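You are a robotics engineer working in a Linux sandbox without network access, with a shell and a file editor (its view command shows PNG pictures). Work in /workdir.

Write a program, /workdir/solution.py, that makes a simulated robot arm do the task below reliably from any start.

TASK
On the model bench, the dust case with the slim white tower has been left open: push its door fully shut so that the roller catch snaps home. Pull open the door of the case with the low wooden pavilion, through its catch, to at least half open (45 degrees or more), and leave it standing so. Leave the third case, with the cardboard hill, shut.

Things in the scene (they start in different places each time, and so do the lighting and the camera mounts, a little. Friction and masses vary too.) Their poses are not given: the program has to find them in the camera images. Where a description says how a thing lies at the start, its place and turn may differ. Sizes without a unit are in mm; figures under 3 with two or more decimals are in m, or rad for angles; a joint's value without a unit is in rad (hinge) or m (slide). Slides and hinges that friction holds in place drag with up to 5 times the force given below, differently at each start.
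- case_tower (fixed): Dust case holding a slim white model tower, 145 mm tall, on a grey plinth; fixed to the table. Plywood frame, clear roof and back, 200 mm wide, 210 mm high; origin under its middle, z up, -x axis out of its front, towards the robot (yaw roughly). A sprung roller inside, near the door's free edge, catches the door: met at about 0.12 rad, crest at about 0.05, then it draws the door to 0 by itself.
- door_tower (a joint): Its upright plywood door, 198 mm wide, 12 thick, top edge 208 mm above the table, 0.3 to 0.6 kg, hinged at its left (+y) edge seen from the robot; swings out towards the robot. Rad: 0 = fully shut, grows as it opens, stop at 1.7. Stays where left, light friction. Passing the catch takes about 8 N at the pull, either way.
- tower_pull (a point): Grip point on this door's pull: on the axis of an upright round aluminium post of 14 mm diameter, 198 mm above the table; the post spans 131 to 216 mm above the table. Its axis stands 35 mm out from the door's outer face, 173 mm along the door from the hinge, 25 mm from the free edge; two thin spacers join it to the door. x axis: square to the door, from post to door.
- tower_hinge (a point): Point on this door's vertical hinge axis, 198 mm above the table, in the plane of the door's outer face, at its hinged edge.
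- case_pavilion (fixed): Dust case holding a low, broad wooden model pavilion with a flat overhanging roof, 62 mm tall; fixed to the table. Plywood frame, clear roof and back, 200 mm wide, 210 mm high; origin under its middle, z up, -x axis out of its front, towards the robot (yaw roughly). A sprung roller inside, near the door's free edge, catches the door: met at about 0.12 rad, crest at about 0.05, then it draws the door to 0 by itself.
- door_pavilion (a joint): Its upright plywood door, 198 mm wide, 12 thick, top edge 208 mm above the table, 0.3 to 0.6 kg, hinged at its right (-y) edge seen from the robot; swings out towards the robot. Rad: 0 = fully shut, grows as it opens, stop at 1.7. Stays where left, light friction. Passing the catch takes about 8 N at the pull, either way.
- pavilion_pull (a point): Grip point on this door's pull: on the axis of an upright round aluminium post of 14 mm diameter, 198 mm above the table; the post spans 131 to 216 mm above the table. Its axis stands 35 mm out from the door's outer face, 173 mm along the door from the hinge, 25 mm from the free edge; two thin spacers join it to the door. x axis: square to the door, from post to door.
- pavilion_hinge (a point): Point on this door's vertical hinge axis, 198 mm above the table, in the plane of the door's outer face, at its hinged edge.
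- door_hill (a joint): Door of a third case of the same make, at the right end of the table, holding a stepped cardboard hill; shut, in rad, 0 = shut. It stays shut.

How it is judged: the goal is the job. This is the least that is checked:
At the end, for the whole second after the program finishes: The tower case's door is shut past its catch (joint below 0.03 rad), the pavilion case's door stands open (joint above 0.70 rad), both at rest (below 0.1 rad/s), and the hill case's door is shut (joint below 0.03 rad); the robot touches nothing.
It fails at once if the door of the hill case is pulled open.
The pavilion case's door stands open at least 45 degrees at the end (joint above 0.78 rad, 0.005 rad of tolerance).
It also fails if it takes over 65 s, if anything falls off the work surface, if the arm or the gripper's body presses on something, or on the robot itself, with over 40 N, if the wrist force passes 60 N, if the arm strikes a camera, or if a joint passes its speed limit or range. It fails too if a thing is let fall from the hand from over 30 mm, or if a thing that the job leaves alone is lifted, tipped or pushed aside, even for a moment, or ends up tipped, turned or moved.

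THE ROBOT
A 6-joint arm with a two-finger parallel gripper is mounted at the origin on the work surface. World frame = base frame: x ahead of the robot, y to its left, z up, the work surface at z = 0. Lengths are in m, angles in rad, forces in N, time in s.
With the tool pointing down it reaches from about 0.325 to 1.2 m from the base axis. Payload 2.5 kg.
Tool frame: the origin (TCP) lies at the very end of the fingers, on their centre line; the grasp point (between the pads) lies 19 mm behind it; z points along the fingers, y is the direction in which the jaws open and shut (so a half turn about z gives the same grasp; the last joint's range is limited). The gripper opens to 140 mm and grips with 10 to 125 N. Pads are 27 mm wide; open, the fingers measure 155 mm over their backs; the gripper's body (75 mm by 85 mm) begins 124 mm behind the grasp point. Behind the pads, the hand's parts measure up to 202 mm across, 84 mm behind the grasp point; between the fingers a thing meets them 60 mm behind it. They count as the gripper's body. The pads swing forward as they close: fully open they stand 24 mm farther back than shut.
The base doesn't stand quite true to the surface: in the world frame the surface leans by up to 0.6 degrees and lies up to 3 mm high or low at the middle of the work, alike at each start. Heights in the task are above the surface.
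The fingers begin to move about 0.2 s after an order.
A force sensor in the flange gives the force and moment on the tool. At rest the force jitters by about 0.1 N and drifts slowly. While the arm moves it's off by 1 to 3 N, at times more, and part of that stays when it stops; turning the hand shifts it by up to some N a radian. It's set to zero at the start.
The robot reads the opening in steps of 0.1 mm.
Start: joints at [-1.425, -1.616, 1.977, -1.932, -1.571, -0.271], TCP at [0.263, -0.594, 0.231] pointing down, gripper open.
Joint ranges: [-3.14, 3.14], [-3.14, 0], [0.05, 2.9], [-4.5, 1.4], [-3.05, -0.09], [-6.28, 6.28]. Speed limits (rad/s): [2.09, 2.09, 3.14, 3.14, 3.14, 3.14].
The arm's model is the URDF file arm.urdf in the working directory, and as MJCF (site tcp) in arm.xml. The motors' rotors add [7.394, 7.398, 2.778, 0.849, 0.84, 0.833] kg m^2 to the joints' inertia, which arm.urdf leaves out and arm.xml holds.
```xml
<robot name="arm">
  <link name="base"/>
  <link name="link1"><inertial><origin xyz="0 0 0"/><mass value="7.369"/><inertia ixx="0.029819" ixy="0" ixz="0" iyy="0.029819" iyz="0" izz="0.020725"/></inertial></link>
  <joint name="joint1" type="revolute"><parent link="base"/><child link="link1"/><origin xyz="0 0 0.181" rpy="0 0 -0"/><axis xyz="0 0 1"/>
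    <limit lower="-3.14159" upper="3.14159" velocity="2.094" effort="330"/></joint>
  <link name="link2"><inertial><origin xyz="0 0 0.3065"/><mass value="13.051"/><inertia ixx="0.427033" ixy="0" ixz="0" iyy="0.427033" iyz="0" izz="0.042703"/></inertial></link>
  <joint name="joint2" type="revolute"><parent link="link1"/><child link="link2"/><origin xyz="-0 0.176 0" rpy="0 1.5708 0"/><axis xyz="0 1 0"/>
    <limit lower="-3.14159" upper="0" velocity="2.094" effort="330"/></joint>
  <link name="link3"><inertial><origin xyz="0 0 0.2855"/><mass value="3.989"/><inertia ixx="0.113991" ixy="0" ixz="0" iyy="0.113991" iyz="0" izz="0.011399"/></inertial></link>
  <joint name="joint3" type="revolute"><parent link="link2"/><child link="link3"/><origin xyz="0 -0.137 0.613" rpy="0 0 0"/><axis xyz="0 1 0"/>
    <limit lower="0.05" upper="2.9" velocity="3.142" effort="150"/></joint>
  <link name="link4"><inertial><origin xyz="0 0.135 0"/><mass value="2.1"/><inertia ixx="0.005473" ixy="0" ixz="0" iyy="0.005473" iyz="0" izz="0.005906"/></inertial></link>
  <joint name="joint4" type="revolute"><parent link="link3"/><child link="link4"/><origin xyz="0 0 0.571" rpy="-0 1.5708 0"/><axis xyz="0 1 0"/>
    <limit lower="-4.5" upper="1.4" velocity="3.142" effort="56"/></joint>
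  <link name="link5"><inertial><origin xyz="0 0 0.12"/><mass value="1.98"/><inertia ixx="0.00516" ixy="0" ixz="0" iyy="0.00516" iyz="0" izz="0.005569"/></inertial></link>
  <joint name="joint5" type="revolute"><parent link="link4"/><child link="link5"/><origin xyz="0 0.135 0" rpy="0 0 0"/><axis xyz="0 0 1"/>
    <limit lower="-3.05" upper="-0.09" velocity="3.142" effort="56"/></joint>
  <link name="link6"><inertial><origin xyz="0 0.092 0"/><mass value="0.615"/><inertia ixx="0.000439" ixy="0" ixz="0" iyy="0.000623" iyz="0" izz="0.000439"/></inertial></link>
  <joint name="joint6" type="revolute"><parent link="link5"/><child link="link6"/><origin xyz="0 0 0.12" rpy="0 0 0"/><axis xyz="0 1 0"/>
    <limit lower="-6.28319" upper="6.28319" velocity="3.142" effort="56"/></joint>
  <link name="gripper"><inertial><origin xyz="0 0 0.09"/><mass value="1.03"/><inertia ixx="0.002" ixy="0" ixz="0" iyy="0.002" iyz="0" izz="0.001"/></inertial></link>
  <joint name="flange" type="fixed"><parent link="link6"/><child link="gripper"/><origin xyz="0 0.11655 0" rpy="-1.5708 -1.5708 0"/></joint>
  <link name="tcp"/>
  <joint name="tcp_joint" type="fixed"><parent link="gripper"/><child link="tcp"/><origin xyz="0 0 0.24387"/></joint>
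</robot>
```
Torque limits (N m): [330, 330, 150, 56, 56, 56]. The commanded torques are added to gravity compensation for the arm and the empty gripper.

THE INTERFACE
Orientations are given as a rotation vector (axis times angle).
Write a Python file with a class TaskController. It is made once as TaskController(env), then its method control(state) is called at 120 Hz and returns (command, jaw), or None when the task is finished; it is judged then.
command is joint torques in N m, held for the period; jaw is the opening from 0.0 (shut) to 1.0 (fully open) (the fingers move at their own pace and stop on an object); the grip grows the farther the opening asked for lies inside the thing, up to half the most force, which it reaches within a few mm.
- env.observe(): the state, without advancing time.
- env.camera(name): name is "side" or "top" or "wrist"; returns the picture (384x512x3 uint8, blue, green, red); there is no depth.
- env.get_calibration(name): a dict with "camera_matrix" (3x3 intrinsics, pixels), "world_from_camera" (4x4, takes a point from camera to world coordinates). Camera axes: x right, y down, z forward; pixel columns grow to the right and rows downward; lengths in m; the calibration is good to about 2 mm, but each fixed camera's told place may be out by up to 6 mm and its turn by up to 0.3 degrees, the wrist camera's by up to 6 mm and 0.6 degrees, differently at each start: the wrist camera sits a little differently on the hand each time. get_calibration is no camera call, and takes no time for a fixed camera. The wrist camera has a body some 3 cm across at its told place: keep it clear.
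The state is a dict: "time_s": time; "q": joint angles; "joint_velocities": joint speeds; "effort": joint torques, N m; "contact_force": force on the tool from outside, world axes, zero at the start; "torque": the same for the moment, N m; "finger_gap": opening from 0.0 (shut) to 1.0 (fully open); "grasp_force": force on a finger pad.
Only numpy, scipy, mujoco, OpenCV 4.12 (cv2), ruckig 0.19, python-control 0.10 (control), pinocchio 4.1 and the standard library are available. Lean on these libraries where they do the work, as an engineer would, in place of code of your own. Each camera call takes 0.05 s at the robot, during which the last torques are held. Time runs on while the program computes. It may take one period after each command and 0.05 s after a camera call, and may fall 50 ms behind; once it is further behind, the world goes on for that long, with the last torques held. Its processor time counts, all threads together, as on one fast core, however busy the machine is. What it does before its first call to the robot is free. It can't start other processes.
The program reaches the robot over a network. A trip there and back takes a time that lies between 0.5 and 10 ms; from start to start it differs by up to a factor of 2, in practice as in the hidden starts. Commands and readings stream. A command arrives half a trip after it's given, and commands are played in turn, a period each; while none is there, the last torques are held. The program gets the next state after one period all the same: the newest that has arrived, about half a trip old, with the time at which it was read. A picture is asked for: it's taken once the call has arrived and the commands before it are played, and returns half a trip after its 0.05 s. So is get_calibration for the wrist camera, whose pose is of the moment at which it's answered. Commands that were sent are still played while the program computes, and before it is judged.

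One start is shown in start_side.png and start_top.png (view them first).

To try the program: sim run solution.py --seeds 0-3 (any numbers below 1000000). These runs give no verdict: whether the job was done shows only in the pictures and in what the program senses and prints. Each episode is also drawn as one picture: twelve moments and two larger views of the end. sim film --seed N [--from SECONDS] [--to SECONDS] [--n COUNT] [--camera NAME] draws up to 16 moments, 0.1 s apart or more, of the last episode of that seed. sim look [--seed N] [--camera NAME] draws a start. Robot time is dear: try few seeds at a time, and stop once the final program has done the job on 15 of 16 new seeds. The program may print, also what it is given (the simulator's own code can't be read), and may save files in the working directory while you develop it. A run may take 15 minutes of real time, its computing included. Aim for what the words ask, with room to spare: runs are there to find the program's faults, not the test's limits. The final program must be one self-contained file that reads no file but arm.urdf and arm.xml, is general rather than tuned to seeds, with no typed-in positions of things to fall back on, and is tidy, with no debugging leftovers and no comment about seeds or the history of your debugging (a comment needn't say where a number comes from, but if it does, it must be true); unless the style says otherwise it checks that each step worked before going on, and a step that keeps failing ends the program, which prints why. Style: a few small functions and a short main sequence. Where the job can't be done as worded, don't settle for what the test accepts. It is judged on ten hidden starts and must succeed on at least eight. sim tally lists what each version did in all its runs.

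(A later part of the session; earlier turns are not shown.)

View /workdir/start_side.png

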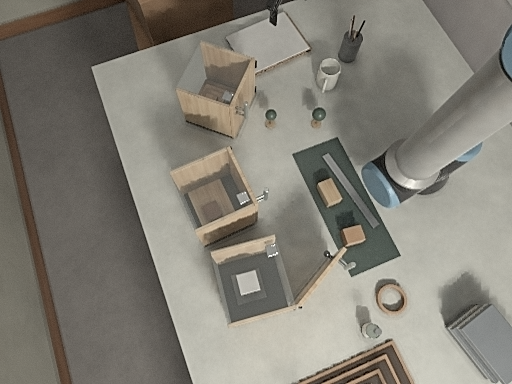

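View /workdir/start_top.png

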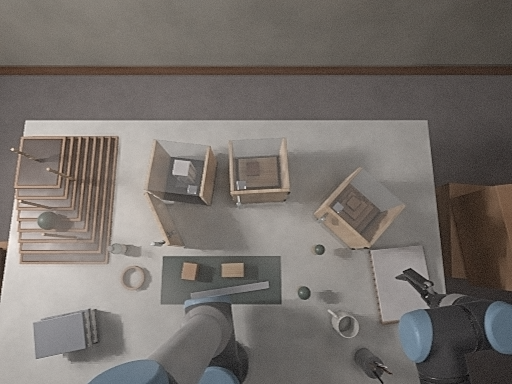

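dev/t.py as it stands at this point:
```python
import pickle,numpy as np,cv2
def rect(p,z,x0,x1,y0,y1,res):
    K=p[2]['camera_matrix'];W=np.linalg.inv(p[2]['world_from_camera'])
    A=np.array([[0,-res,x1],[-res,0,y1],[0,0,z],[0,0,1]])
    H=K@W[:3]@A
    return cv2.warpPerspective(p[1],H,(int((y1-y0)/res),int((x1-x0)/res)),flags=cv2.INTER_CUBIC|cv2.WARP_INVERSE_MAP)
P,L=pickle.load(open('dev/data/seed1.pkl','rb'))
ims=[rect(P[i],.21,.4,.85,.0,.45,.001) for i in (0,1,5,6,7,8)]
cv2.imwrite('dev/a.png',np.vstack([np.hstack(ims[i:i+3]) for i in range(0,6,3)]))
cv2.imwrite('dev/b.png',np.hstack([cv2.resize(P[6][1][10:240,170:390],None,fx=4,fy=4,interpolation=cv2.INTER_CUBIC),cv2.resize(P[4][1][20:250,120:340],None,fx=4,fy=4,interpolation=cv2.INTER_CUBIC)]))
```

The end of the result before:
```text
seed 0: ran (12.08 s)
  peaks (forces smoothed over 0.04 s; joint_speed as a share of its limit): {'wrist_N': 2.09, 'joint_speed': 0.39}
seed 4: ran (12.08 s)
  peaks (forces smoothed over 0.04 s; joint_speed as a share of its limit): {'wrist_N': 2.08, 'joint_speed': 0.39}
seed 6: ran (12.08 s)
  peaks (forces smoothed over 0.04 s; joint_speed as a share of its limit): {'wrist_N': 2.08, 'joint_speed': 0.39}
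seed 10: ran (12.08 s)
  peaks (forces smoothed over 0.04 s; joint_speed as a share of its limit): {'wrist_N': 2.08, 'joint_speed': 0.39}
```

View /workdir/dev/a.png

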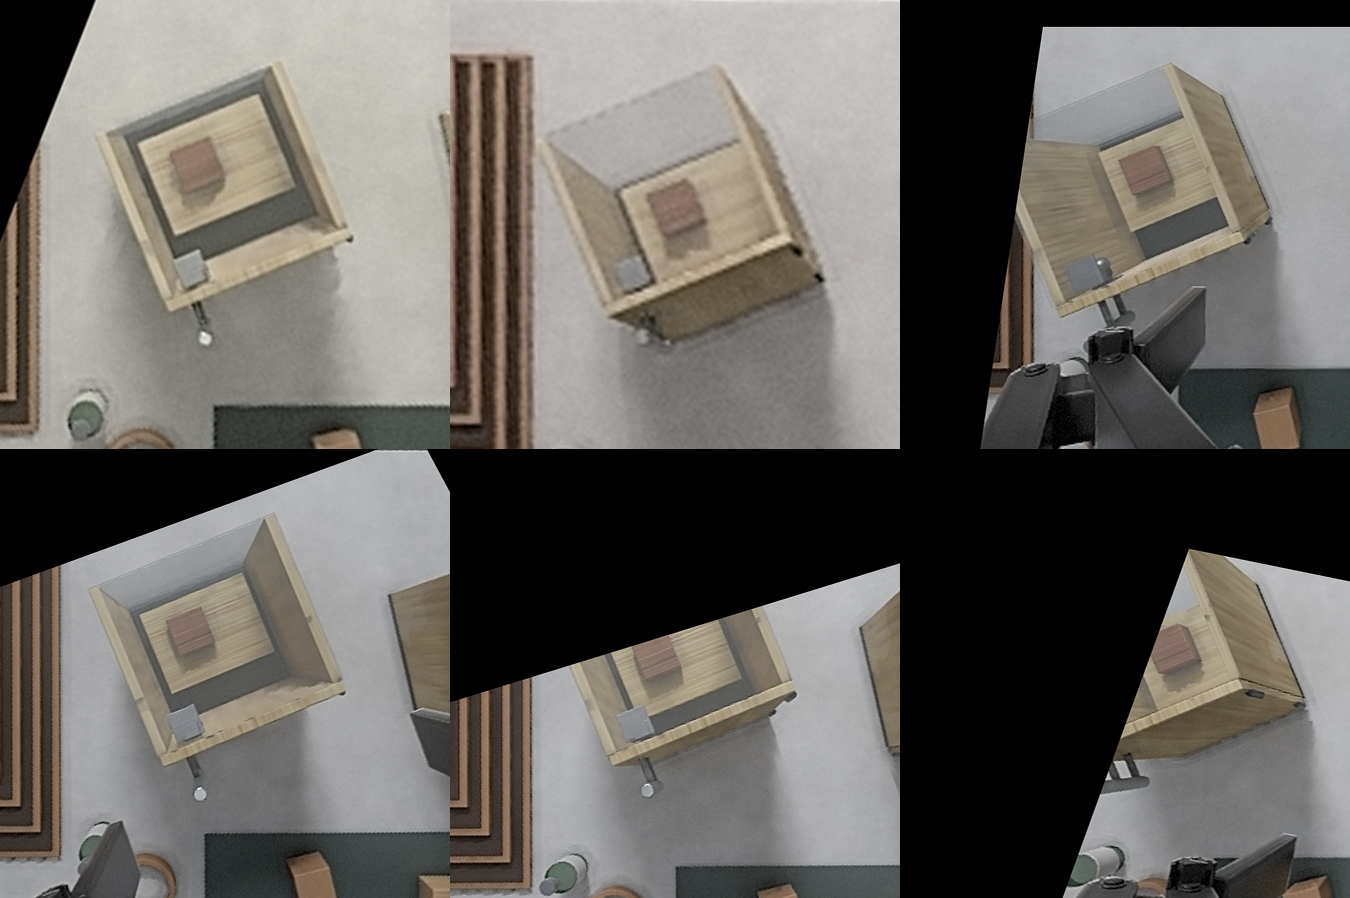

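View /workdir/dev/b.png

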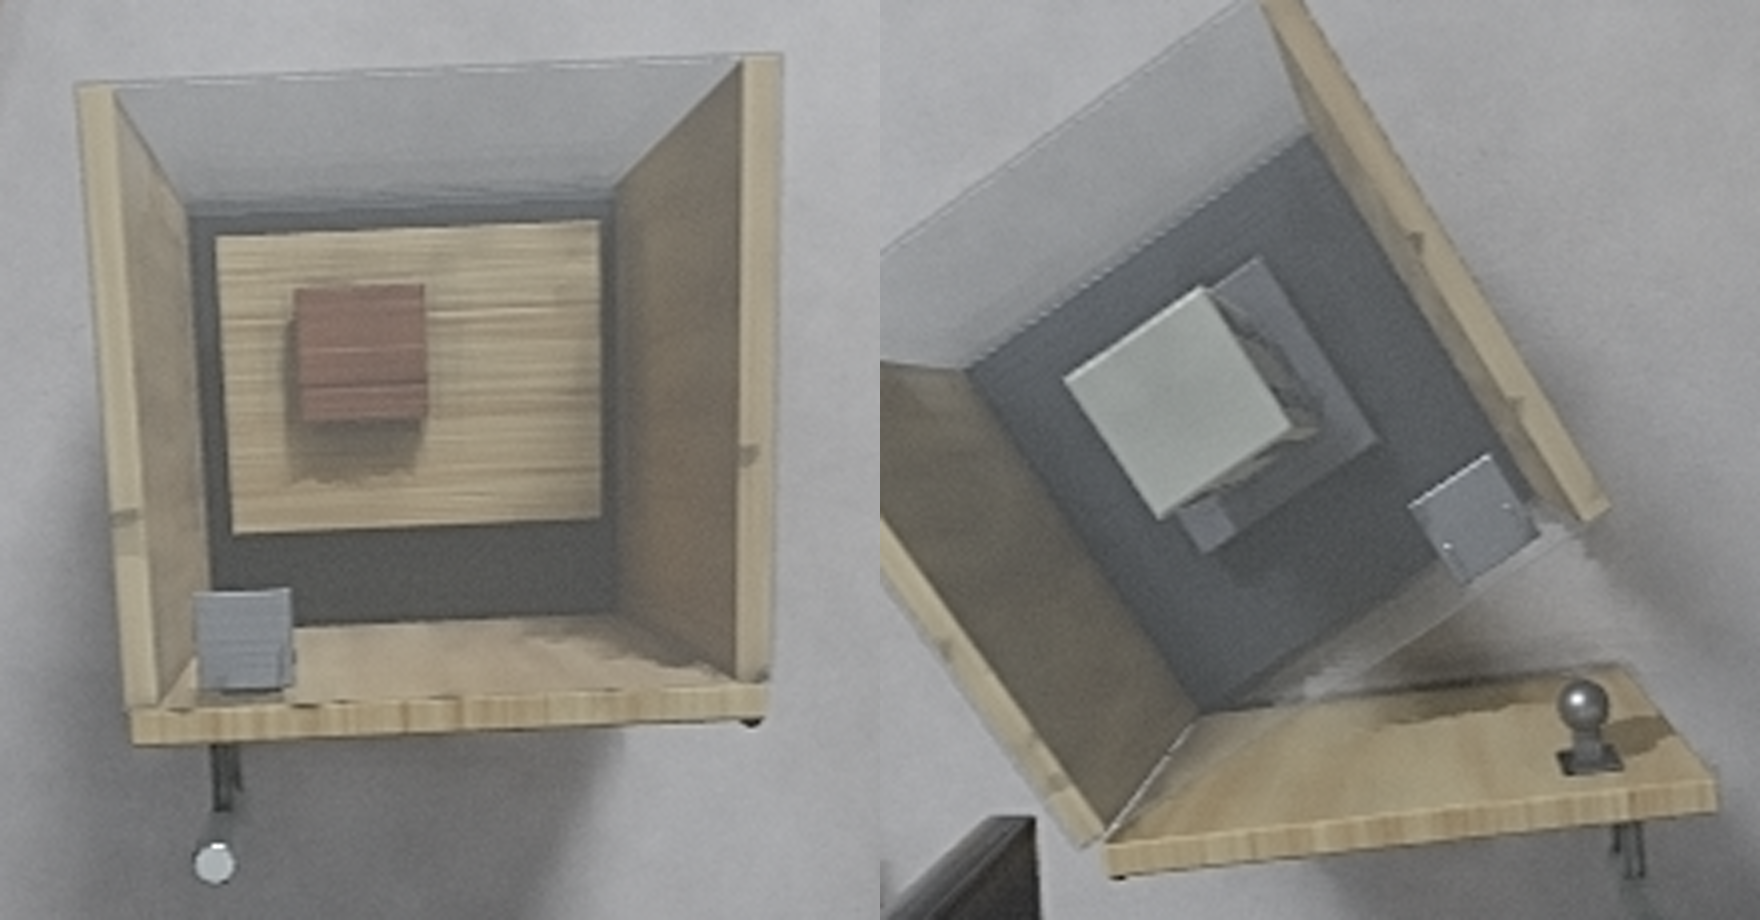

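```bash
cd /workdir; cat > dev/probe2.py <<'E'
import pickle,time
class TaskController:
    def __init__(s, env):
        P=[(c,env.camera(c),env.get_calibration(c),None) for c in ("side","top")]
        pickle.dump((P,None),open(f'/workdir/dev/data/s{time.time_ns()}.pkl','wb'))
    def control(s,st): return None
E
for s in 2 3 5 7 8 9 11 12 13 14 15; do sim run dev/probe2.py --seeds $s | head -1; mv dev/data/s1*.pkl dev/data/seed$s.pkl; done
cat > dev/t.py <<'E'
import pickle,numpy as np,cv2
def wood(im):
    f=cv2.GaussianBlur(im.astype(np.float32),(0,0),.7)
    g=f.reshape(-1,3); L=g.sum(1); sat=(g.max(1)-g.min(1))/(L/3+1)
    ref=np.median(g[(L>np.median(L))&(sat<.2)],0)
    f=f/ref
    b,g,r=cv2.split(f)
    return ((r+g)/2-b)/((r+g)/2+.1),(r-g)/((r+g)/2+.1)
rows=[]
for s in (0,4,6,10):
    P,L=pickle.load(open(f'dev/data/seed{s}.pkl','rb'))
    rows.append(np.hstack([np.clip(wood(P[i][1])[0]*600,0,255) for i in (0,1,5)]+[cv2.cvtColor(P[5][1],cv2.COLOR_BGR2GRAY)]))
cv2.imwrite('dev/a.png',np.vstack(rows))
E
python3 dev/t.py
```

View /workdir/dev/a.png

```text
seed 2: ran (1.4 s)
seed 3: ran (1.4 s)
seed 5: ran (1.4 s)
seed 7: ran (1.4 s)
seed 8: ran (1.4 s)
seed 9: ran (1.4 s)
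seed 11: ran (1.4 s)
seed 12: ran (1.4 s)
seed 13: ran (1.4 s)
seed 14: ran (1.4 s)
seed 15: ran (1.4 s)
[ WARN:0@0.336] global loadsave.cpp:1063 imwrite_ Unsupported depth image for selected encoder is fallbacked to CV_8U.
```

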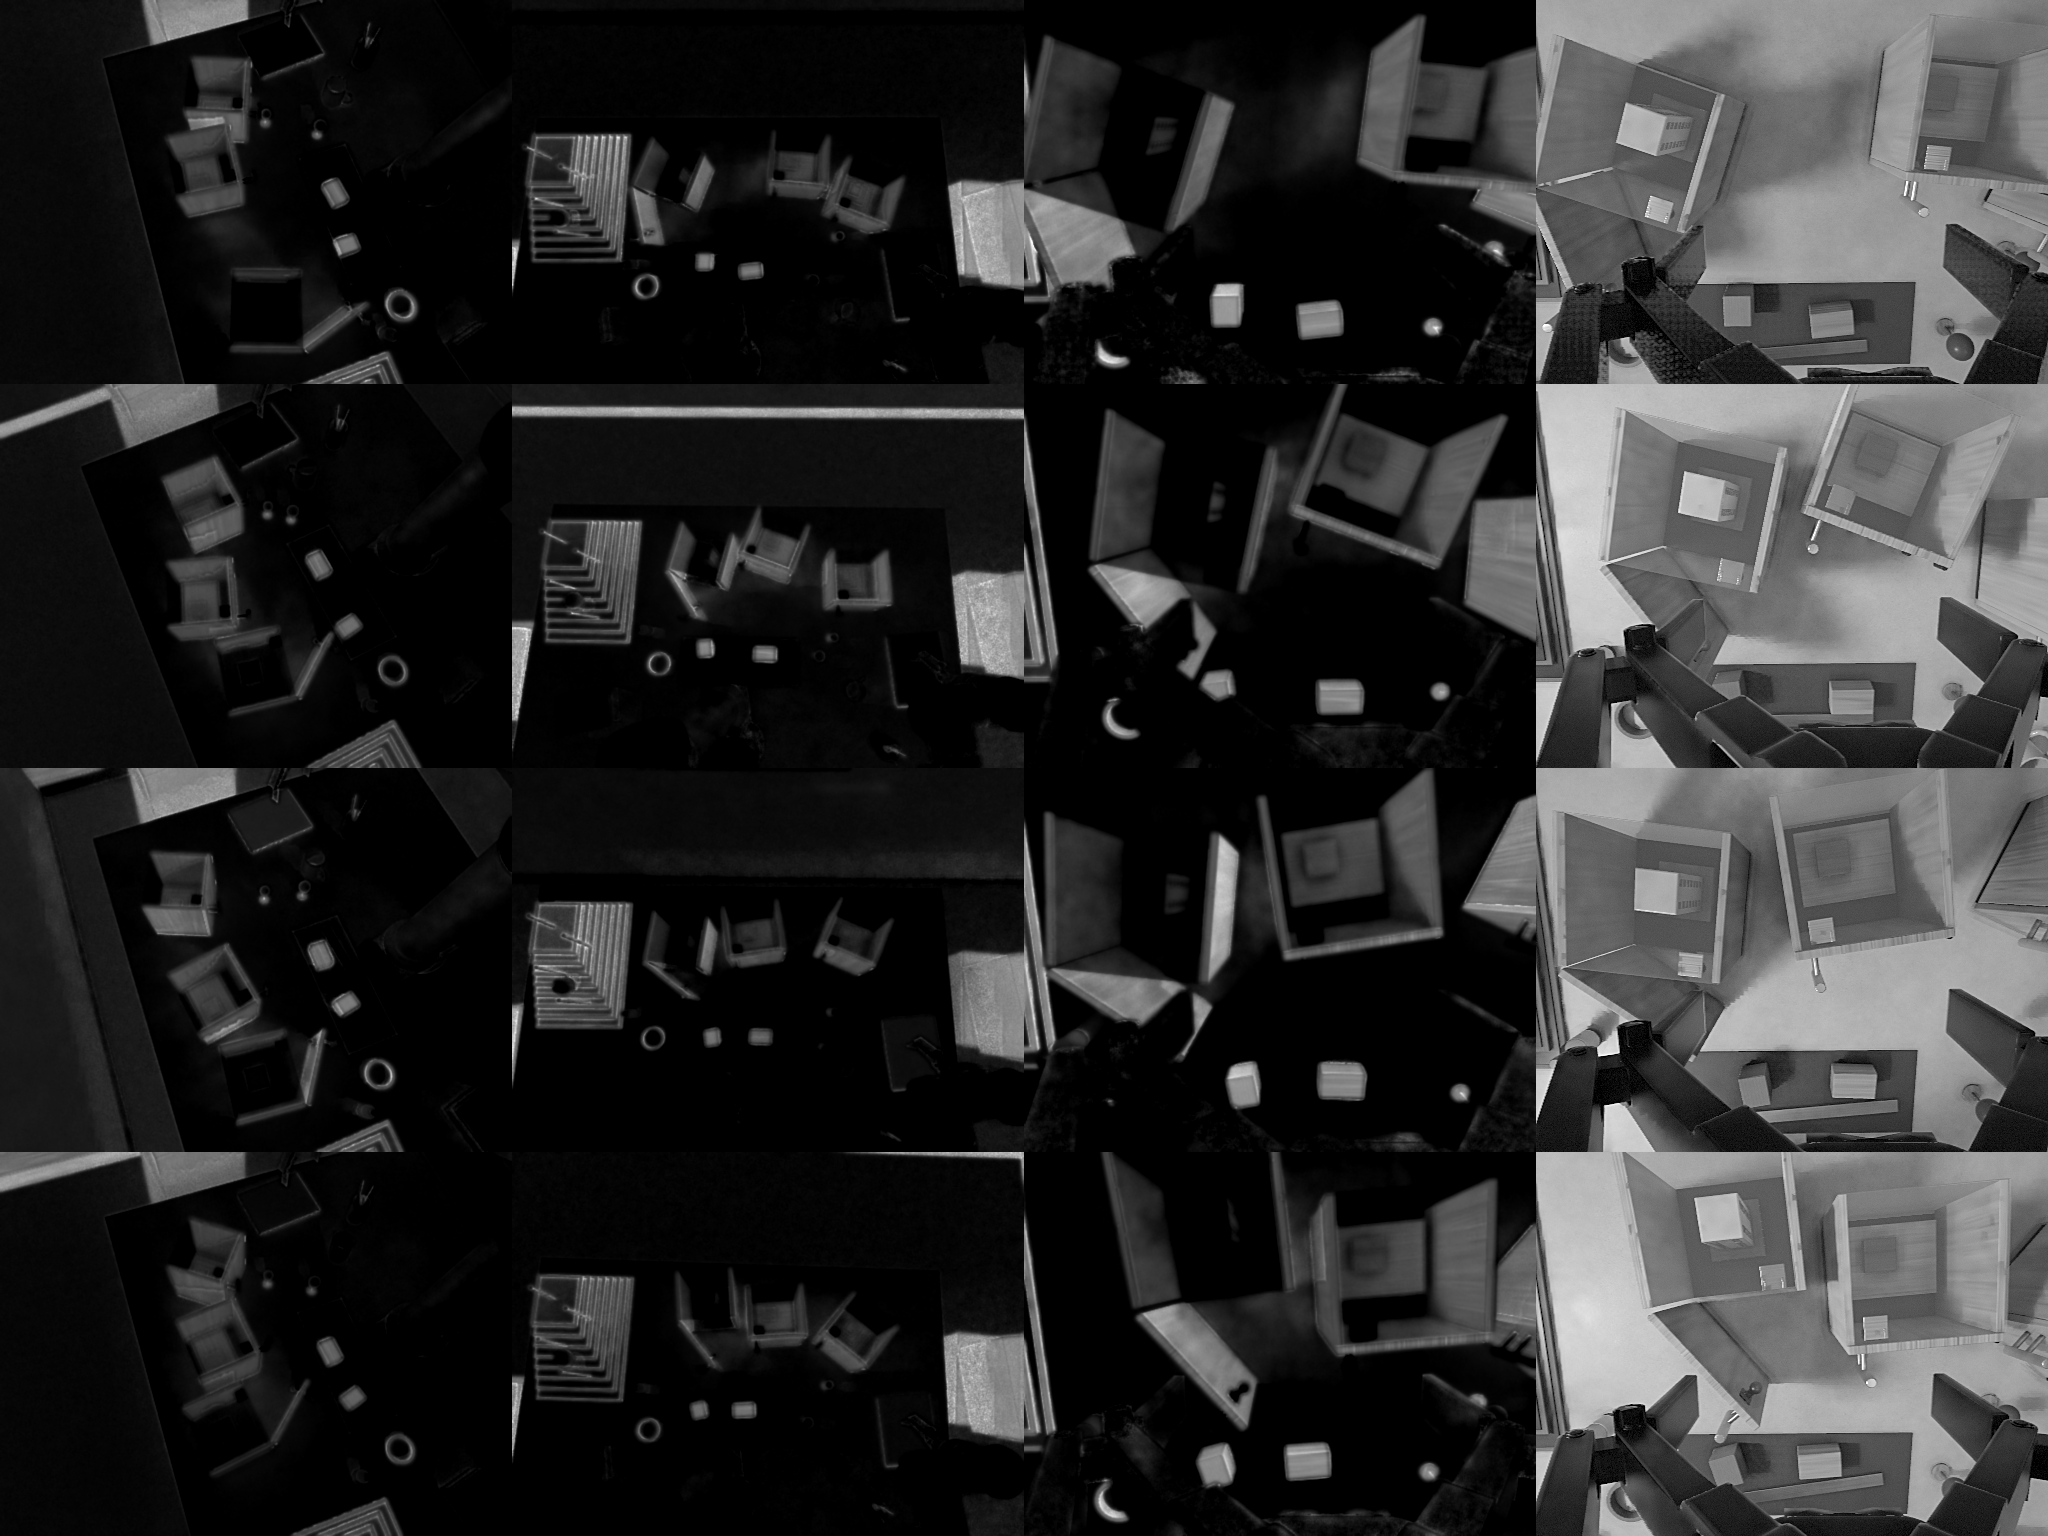

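```bash
cd /workdir; cat > dev/vis.py <<'E'
import itertools
import cv2, numpy as np
from scipy.optimize import differential_evolution
from scipy.ndimage import maximum_filter

HALF_WIDTH, HALF_DEPTH, WALL, WALL_TOP = 0.100, 0.090, 0.010, 0.207
DOOR_WIDTH, DOOR_THICK, DOOR_TOP = 0.198, 0.012, 0.208
LEFT, RIGHT = 1, -1

def board_edges(lo, hi, step):
    rows = []
    for along, a, b in ((0, 1, 2), (1, 0, 2), (2, 0, 1)):
        n = max(2, round((hi[along] - lo[along]) / (step if along < 2 else 2 * step)))
        for s, sa, sb in itertools.product((np.arange(n) + 0.5) / n, (-1, 1), (1,) if b == 2 else (-1, 1)):
            p = np.add(lo, hi) / 2 + np.subtract(hi, lo) * np.eye(3)[[along, a, b]].T @ [s - 0.5, sa / 2, sb / 2] if 0 else None
            na, nb = sa * np.eye(3)[a], sb * np.eye(3)[b]
            share = s * np.eye(3)[along] + (abs(na) + na + abs(nb) + nb) / 2
            rows.append([lo + share * np.subtract(hi, lo), na, nb])
    return np.array(rows)

def walls(step):
    return np.vstack([board_edges((-HALF_DEPTH, y, 0.01), (HALF_DEPTH, y + WALL, WALL_TOP), step) for y in (-HALF_WIDTH, HALF_WIDTH - WALL)])
def door(side, step):
    y = sorted((0, -side * DOOR_WIDTH))
    return board_edges((0, y[0], 0.01), (DOOR_THICK, y[1], DOOR_TOP), step)
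def hinge(x, y, yaw, side):
    return x + 1j * y + np.exp(1j * yaw) * complex(-HALF_DEPTH - DOOR_THICK - .001, side * DOOR_WIDTH / 2)

class View:
    def __init__(self, image, calibration, cap=.15):
        self.image=image
        pose = calibration["world_from_camera"]
        self.eye = pose[:3, 3]
        self.projection = calibration["camera_matrix"] @ np.linalg.inv(pose)[:3]
        image = cv2.GaussianBlur(image.astype(np.float32), (0, 0), 0.8)
        pixels = image[::4, ::4].reshape(-1, 3)
        level = pixels.mean(1)
        table = np.median(pixels[(level > np.median(level)) & (np.ptp(pixels, axis=1) < 0.2 * level)], axis=0)
        blue, green, red = cv2.split(image / table)
        self.wood = np.clip(((red + green) / 2 - blue) / ((red + green) / 2 + 0.1) / cap, 0, 1)
    def uv(self, points, origin, yaw):
        c,s=np.cos(yaw),np.sin(yaw); o=np.zeros_like(c)
        T=np.array([[c,-s,o,origin.real],[s,c,o,origin.imag],[o,o,o+1,o],[o,o,o,o+1]]).transpose(2,0,1)
        P=(self.projection@T).astype(np.float32)
        u,v,w=(P.transpose(1,0,2)@np.c_[points,np.ones(len(points))].T.astype(np.float32))
        return u/w,v/w
    def contrast(self, edges, origin, yaw, reach):
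        p, na, nb = edges.transpose(1, 0, 2)
        e = (complex(*self.eye[:2]) - origin) * np.exp(-1j * yaw)
        eye = np.c_[e.real, e.imag, np.full(len(e), self.eye[2])]
        outline = (eye @ na.T - (p * na).sum(1)) * (eye @ nb.T - (p * nb).sum(1)) < 0
        inside, outside = (cv2.remap(self.wood, *self.uv(p + s * (na + nb), origin, yaw), cv2.INTER_LINEAR, borderMode=cv2.BORDER_REPLICATE) for s in (-reach, reach))
        return ((inside - outside) * outline).sum(1) / outline.sum(1)

def coarse(views):
    xs,ys,turns=np.arange(.4,.95,.01),np.arange(-.75,.55,.01),np.arange(-.7,.71,.1)
    grid=(xs[:,None]+1j*ys).ravel(); W=walls(.04)
    S=sum(maximum_filter(np.array([v.contrast(W,grid,np.angle(grid)+t,.006) for t in turns]).reshape(len(turns),len(xs),len(ys)),(1,2,2)) for v in views).reshape(len(turns),-1)/len(views)
    out=[]
    for k in range(4):
        t,i=np.unravel_index(S.argmax(),S.shape)
        out.append((grid[i].real,grid[i].imag,np.angle(grid[i])+turns[t],S[t,i]))
        S[:,abs(grid-grid[i])<.17]=-1
    return out
def fit(views,guess,side,spread,angles,reach,step=.02):
    W,D=walls(step),door(side,step)
    def cost(p):
        x,y,yaw,a=p.reshape(4,-1)
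        return -sum(2*v.contrast(W,x+1j*y,yaw,reach)+v.contrast(D,hinge(x,y,yaw,side),yaw-side*a,reach) for v in views)/3/len(views)
    b=[(g-s,g+s) for g,s in zip(guess,spread)]+[angles]
    r=differential_evolution(cost,b,vectorized=True,updating='deferred',polish=False,seed=0,popsize=20,maxiter=60,tol=.002)
    return r.x,-r.fun
def draw(v,pose,side,im,k):
    x,y,yaw,a=[np.array([t]) for t in pose]
    for E,o,t in ((walls(.01),x+1j*y,yaw),(door(side,.01),hinge(x,y,yaw,side),yaw-side*a)):
        u,w=v.uv(E[:,0],o,t)
        for p in zip(u[0],w[0]): cv2.circle(im,(int((p[0]+.5)*k),int((p[1]+.5)*k)),1,(0,0,255),-1)
    u,w=v.uv(np.array([[-.035,-side*.173,.216]]),hinge(x,y,yaw,side),yaw-side*a)
    cv2.circle(im,(int((u[0,0]+.5)*k),int((w[0,0]+.5)*k)),2,(0,255,0),-1)
E
cat > dev/t.py <<'E'
import pickle,time,sys
sys.path.insert(0,'dev')
from vis import *
np.set_printoptions(precision=3,suppress=True)
ims=[]
for s in range(16):
    P,L=pickle.load(open(f'dev/data/seed{s}.pkl','rb'))
    V=[View(p[1],p[2]) for p in P[:2]]
    t=time.process_time();C=coarse(V);print(s,'t',time.process_time()-t,np.array(C)[:,3])
    im=cv2.resize(P[1][1],None,fx=2,fy=2)
    for c in sorted(C[:3],key=lambda c:-c[1]):
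        t=time.process_time()
        a=fit(V,c[:3],LEFT,(.025,.025,.15),(0.2,1.7),.005);b=fit(V,c[:3],RIGHT,(.025,.025,.15),(0,1e-6),.005)
        print('   ',np.array(c),a[0],round(a[1],2),b[0],round(b[1],2),round(time.process_time()-t,2))
        draw(V[1],*((a[0],LEFT) if a[1]>b[1] else (b[0],RIGHT)),im,2)
    ims.append(im[200:540,200:900])
cv2.imwrite('dev/a.png',np.vstack([np.hstack(ims[i:i+3]) for i in range(0,15,3)]))
E
OMP_NUM_THREADS=1 python3 dev/t.py
```

View /workdir/dev/a.png

```text
0 t 0.263197544 [0.402 0.312 0.287 0.256]
    [0.48  0.41  0.307 0.287] [0.499 0.413 0.241 0.674] 0.22 [0.489 0.411 0.323 0.   ] 0.17 0.07
    [ 0.68   0.22  -0.387  0.312] [ 0.674  0.22  -0.373  0.931] 0.34 [ 0.666  0.22  -0.288  0.   ] 0.21 0.06
    [ 0.59  -0.45  -0.352  0.402] [ 0.591 -0.45  -0.403  1.034] 0.22 [ 0.597 -0.453 -0.42   0.   ] 0.28 0.06
1 t 0.3097044269999999 [0.486 0.43  0.389 0.282]
    [0.66  0.24  0.349 0.389] [0.664 0.233 0.39  0.2  ] 0.27 [0.663 0.232 0.401 0.   ] 0.32 0.05
    [ 0.67  -0.14   0.194  0.486] [ 0.672 -0.142  0.202  0.434] 0.47 [ 0.671 -0.141  0.206  0.   ] 0.37 0.08
    [ 0.62  -0.59  -0.761  0.43 ] [ 0.617 -0.596 -0.779  0.231] 0.27 [ 0.621 -0.597 -0.818  0.   ] 0.34 0.06
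2 t 0.19731800099999997 [0.471 0.377 0.308 0.27 ]
    [ 0.67   0.14  -0.294  0.377] [ 0.672  0.142 -0.34   0.804] 0.39 [ 0.672  0.137 -0.29   0.   ] 0.24 0.06
    [ 0.71  -0.14   0.005  0.308] [ 0.714 -0.163  0.11   0.24 ] 0.21 [ 0.715 -0.163  0.118  0.   ] 0.26 0.06
    [ 0.69  -0.43  -0.357  0.471] [ 0.693 -0.437 -0.405  1.431] 0.26 [ 0.697 -0.443 -0.398  0.   ] 0.32 0.05
3 t 0.21294432799999985 [0.4   0.266 0.262 0.25 ]
    [0.61  0.18  0.287 0.266] [0.593 0.175 0.273 1.017] 0.19 [0.607 0.18  0.282 0.   ] 0.24 0.06
    [ 0.67  -0.15  -0.12   0.262] [ 0.669 -0.157 -0.161  0.434] 0.23 [ 0.668 -0.157 -0.148  0.   ] 0.21 0.05
    [ 0.7   -0.44  -0.361  0.4  ] [ 0.696 -0.44  -0.409  1.698] 0.25 [ 0.7   -0.444 -0.404  0.   ] 0.3 0.06
4 t 0.3036357060000001 [0.428 0.311 0.294 0.242]
    [ 0.69   0.14  -0.2    0.311] [ 0.69   0.142 -0.234  0.742] 0.35 [ 0.688  0.137 -0.199  0.   ] 0.21 0.06
    [ 0.74  -0.12  -0.361  0.294] [ 0.736 -0.129 -0.328  0.2  ] 0.19 [ 0.74  -0.13  -0.344  0.   ] 0.24 0.06
    [ 0.61  -0.42   0.097  0.428] [ 0.602 -0.425  0.018  0.423] 0.24 [ 0.609 -0.425 -0.004  0.   ] 0.34 0.05
5 t 0.20770022200000016 [0.474 0.342 0.318 0.242]
    [0.73  0.15  0.003 0.318] [ 0.734  0.149 -0.028  0.2  ] 0.23 [ 0.729  0.147 -0.017  0.   ] 0.28 0.07
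    [ 0.68  -0.14  -0.003  0.342] [ 0.683 -0.14   0.015  0.909] 0.31 [ 0.684 -0.14   0.007  0.   ] 0.26 0.06
    [ 0.6   -0.47  -0.564  0.474] [ 0.597 -0.473 -0.577  0.387] 0.25 [ 0.6   -0.478 -0.559  0.   ] 0.31 0.05
6 t 0.3204468399999998 [0.414 0.393 0.328 0.326]
    [ 0.68   0.2   -0.114  0.393] [ 0.676  0.202 -0.141  0.491] 0.39 [ 0.673  0.199 -0.101  0.   ] 0.25 0.06
    [ 0.72  -0.06   0.217  0.328] [ 0.721 -0.06   0.117  0.2  ] 0.22 [ 0.721 -0.066  0.169  0.   ] 0.3 0.06
    [ 0.71  -0.43  -0.345  0.414] [ 0.714 -0.432 -0.429  1.313] 0.25 [ 0.714 -0.433 -0.417  0.   ] 0.34 0.05
7 t 0.2214460009999999 [0.402 0.308 0.281 0.25 ]
    [0.67  0.17  0.448 0.281] [0.677 0.178 0.441 0.214] 0.2 [0.677 0.177 0.45  0.   ] 0.26 0.05
    [ 0.7   -0.16  -0.225  0.308] [ 0.706 -0.17  -0.173  0.758] 0.3 [ 0.697 -0.158 -0.213  0.   ] 0.22 0.06
    [ 0.64  -0.56  -0.619  0.402] [ 0.636 -0.578 -0.624  0.298] 0.21 [ 0.64  -0.58  -0.643  0.   ] 0.3 0.05
8 t 0.21129918400000003 [0.403 0.281 0.266 0.242]
    [ 0.68   0.15  -0.283  0.266] [ 0.682  0.149 -0.246  0.716] 0.32 [ 0.682  0.148 -0.239  0.   ] 0.19 0.06
    [ 0.75  -0.1   -0.133  0.281] [ 0.758 -0.117 -0.066  0.2  ] 0.18 [ 0.753 -0.115 -0.091  0.   ] 0.25 0.09
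    [ 0.56  -0.52  -0.648  0.403] [ 0.56  -0.519 -0.698  1.358] 0.24 [ 0.563 -0.522 -0.706  0.   ] 0.33 0.06
9 t 0.22156325899999985 [0.351 0.241 0.234 0.221]
    [0.53  0.49  1.346 0.234] [0.52  0.509 1.249 0.258] 0.1 [0.52  0.507 1.26  0.   ] 0.11 0.08
    [ 0.74  -0.14   0.013  0.241] [ 0.728 -0.147  0.017  0.62 ] 0.19 [ 0.73  -0.148  0.027  0.   ] 0.17 0.06
    [ 0.66  -0.41  -0.556  0.351] [ 0.66  -0.422 -0.583  0.2  ] 0.21 [ 0.658 -0.42  -0.582  0.   ] 0.26 0.1
10 t 0.2206381180000001 [0.359 0.242 0.222 0.212]
    [0.76  0.12  0.057 0.242] [0.753 0.111 0.085 0.955] 0.25 [0.752 0.111 0.091 0.   ] 0.18 0.06
    [ 0.7   -0.13   0.016  0.222] [ 0.703 -0.138  0.037  0.2  ] 0.12 [ 0.697 -0.15   0.105  0.   ] 0.18 0.07
    [ 0.64  -0.43  -0.692  0.359] [ 0.646 -0.441 -0.719  1.176] 0.2 [ 0.645 -0.441 -0.715  0.   ] 0.27 0.06
11 t 0.2400105029999997 [0.362 0.291 0.277 0.271]
    [ 0.68   0.17  -0.255  0.277] [ 0.692  0.168 -0.252  0.804] 0.32 [ 0.686  0.165 -0.215  0.   ] 0.19 0.07
    [ 0.67  -0.22  -0.117  0.291] [ 0.669 -0.228 -0.182  0.2  ] 0.19 [ 0.673 -0.237 -0.118  0.   ] 0.25 0.09
    [ 0.64  -0.55  -0.61   0.362] [ 0.625 -0.557 -0.586  1.653] 0.18 [ 0.639 -0.569 -0.601  0.   ] 0.24 0.07
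12 t 0.22826186500000034 [0.432 0.35  0.3   0.23 ]
    [ 0.58   0.18  -0.199  0.35 ] [ 0.57   0.174 -0.255  1.471] 0.23 [ 0.579  0.171 -0.257  0.   ] 0.3 0.06
    [ 0.68  -0.2   -0.286  0.3  ] [ 0.694 -0.208 -0.232  0.898] 0.27 [ 0.68  -0.201 -0.245  0.   ] 0.23 0.08
    [ 0.58  -0.43  -0.338  0.432] [ 0.581 -0.43  -0.325  0.401] 0.25 [ 0.579 -0.429 -0.324  0.   ] 0.35 0.1
13 t 0.21009877899999996 [0.465 0.264 0.245 0.242]
    [ 0.75   0.08  -0.094  0.264] [ 0.749  0.089 -0.215  0.201] 0.18 [ 0.747  0.085 -0.184  0.   ] 0.23 0.07
    [ 0.7   -0.14  -0.297  0.245] [ 0.703 -0.154 -0.234  1.018] 0.24 [ 0.697 -0.143 -0.286  0.   ] 0.18 0.08
    [ 0.58  -0.4   -0.504  0.465] [ 0.571 -0.403 -0.488  1.438] 0.26 [ 0.578 -0.408 -0.53   0.   ] 0.3 0.06
14 t 0.2588934390000004 [0.457 0.304 0.268 0.224]
    [0.71  0.25  0.439 0.268] [0.725 0.254 0.431 0.201] 0.16 [0.716 0.249 0.438 0.   ] 0.21 0.07
    [ 0.74  -0.05   0.433  0.304] [ 0.738 -0.052  0.428  0.722] 0.33 [ 0.737 -0.051  0.425  0.   ] 0.25 0.05
    [ 0.73  -0.41  -0.412  0.457] [ 0.728 -0.411 -0.424  1.058] 0.26 [ 0.732 -0.414 -0.433  0.   ] 0.32 0.06
15 t 0.24603601699999977 [0.468 0.324 0.303 0.253]
    [ 0.72   0.1   -0.462  0.303] [ 0.712  0.096 -0.471  0.935] 0.35 [ 0.697  0.097 -0.376  0.   ] 0.21 0.08
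    [ 0.73  -0.18   0.258  0.324] [ 0.718 -0.184  0.22   0.293] 0.21 [ 0.717 -0.186  0.218  0.   ] 0.26 0.07
    [ 0.62  -0.52  -0.698  0.468] [ 0.621 -0.524 -0.719  0.565] 0.27 [ 0.62  -0.522 -0.719  0.   ] 0.32 0.06
```

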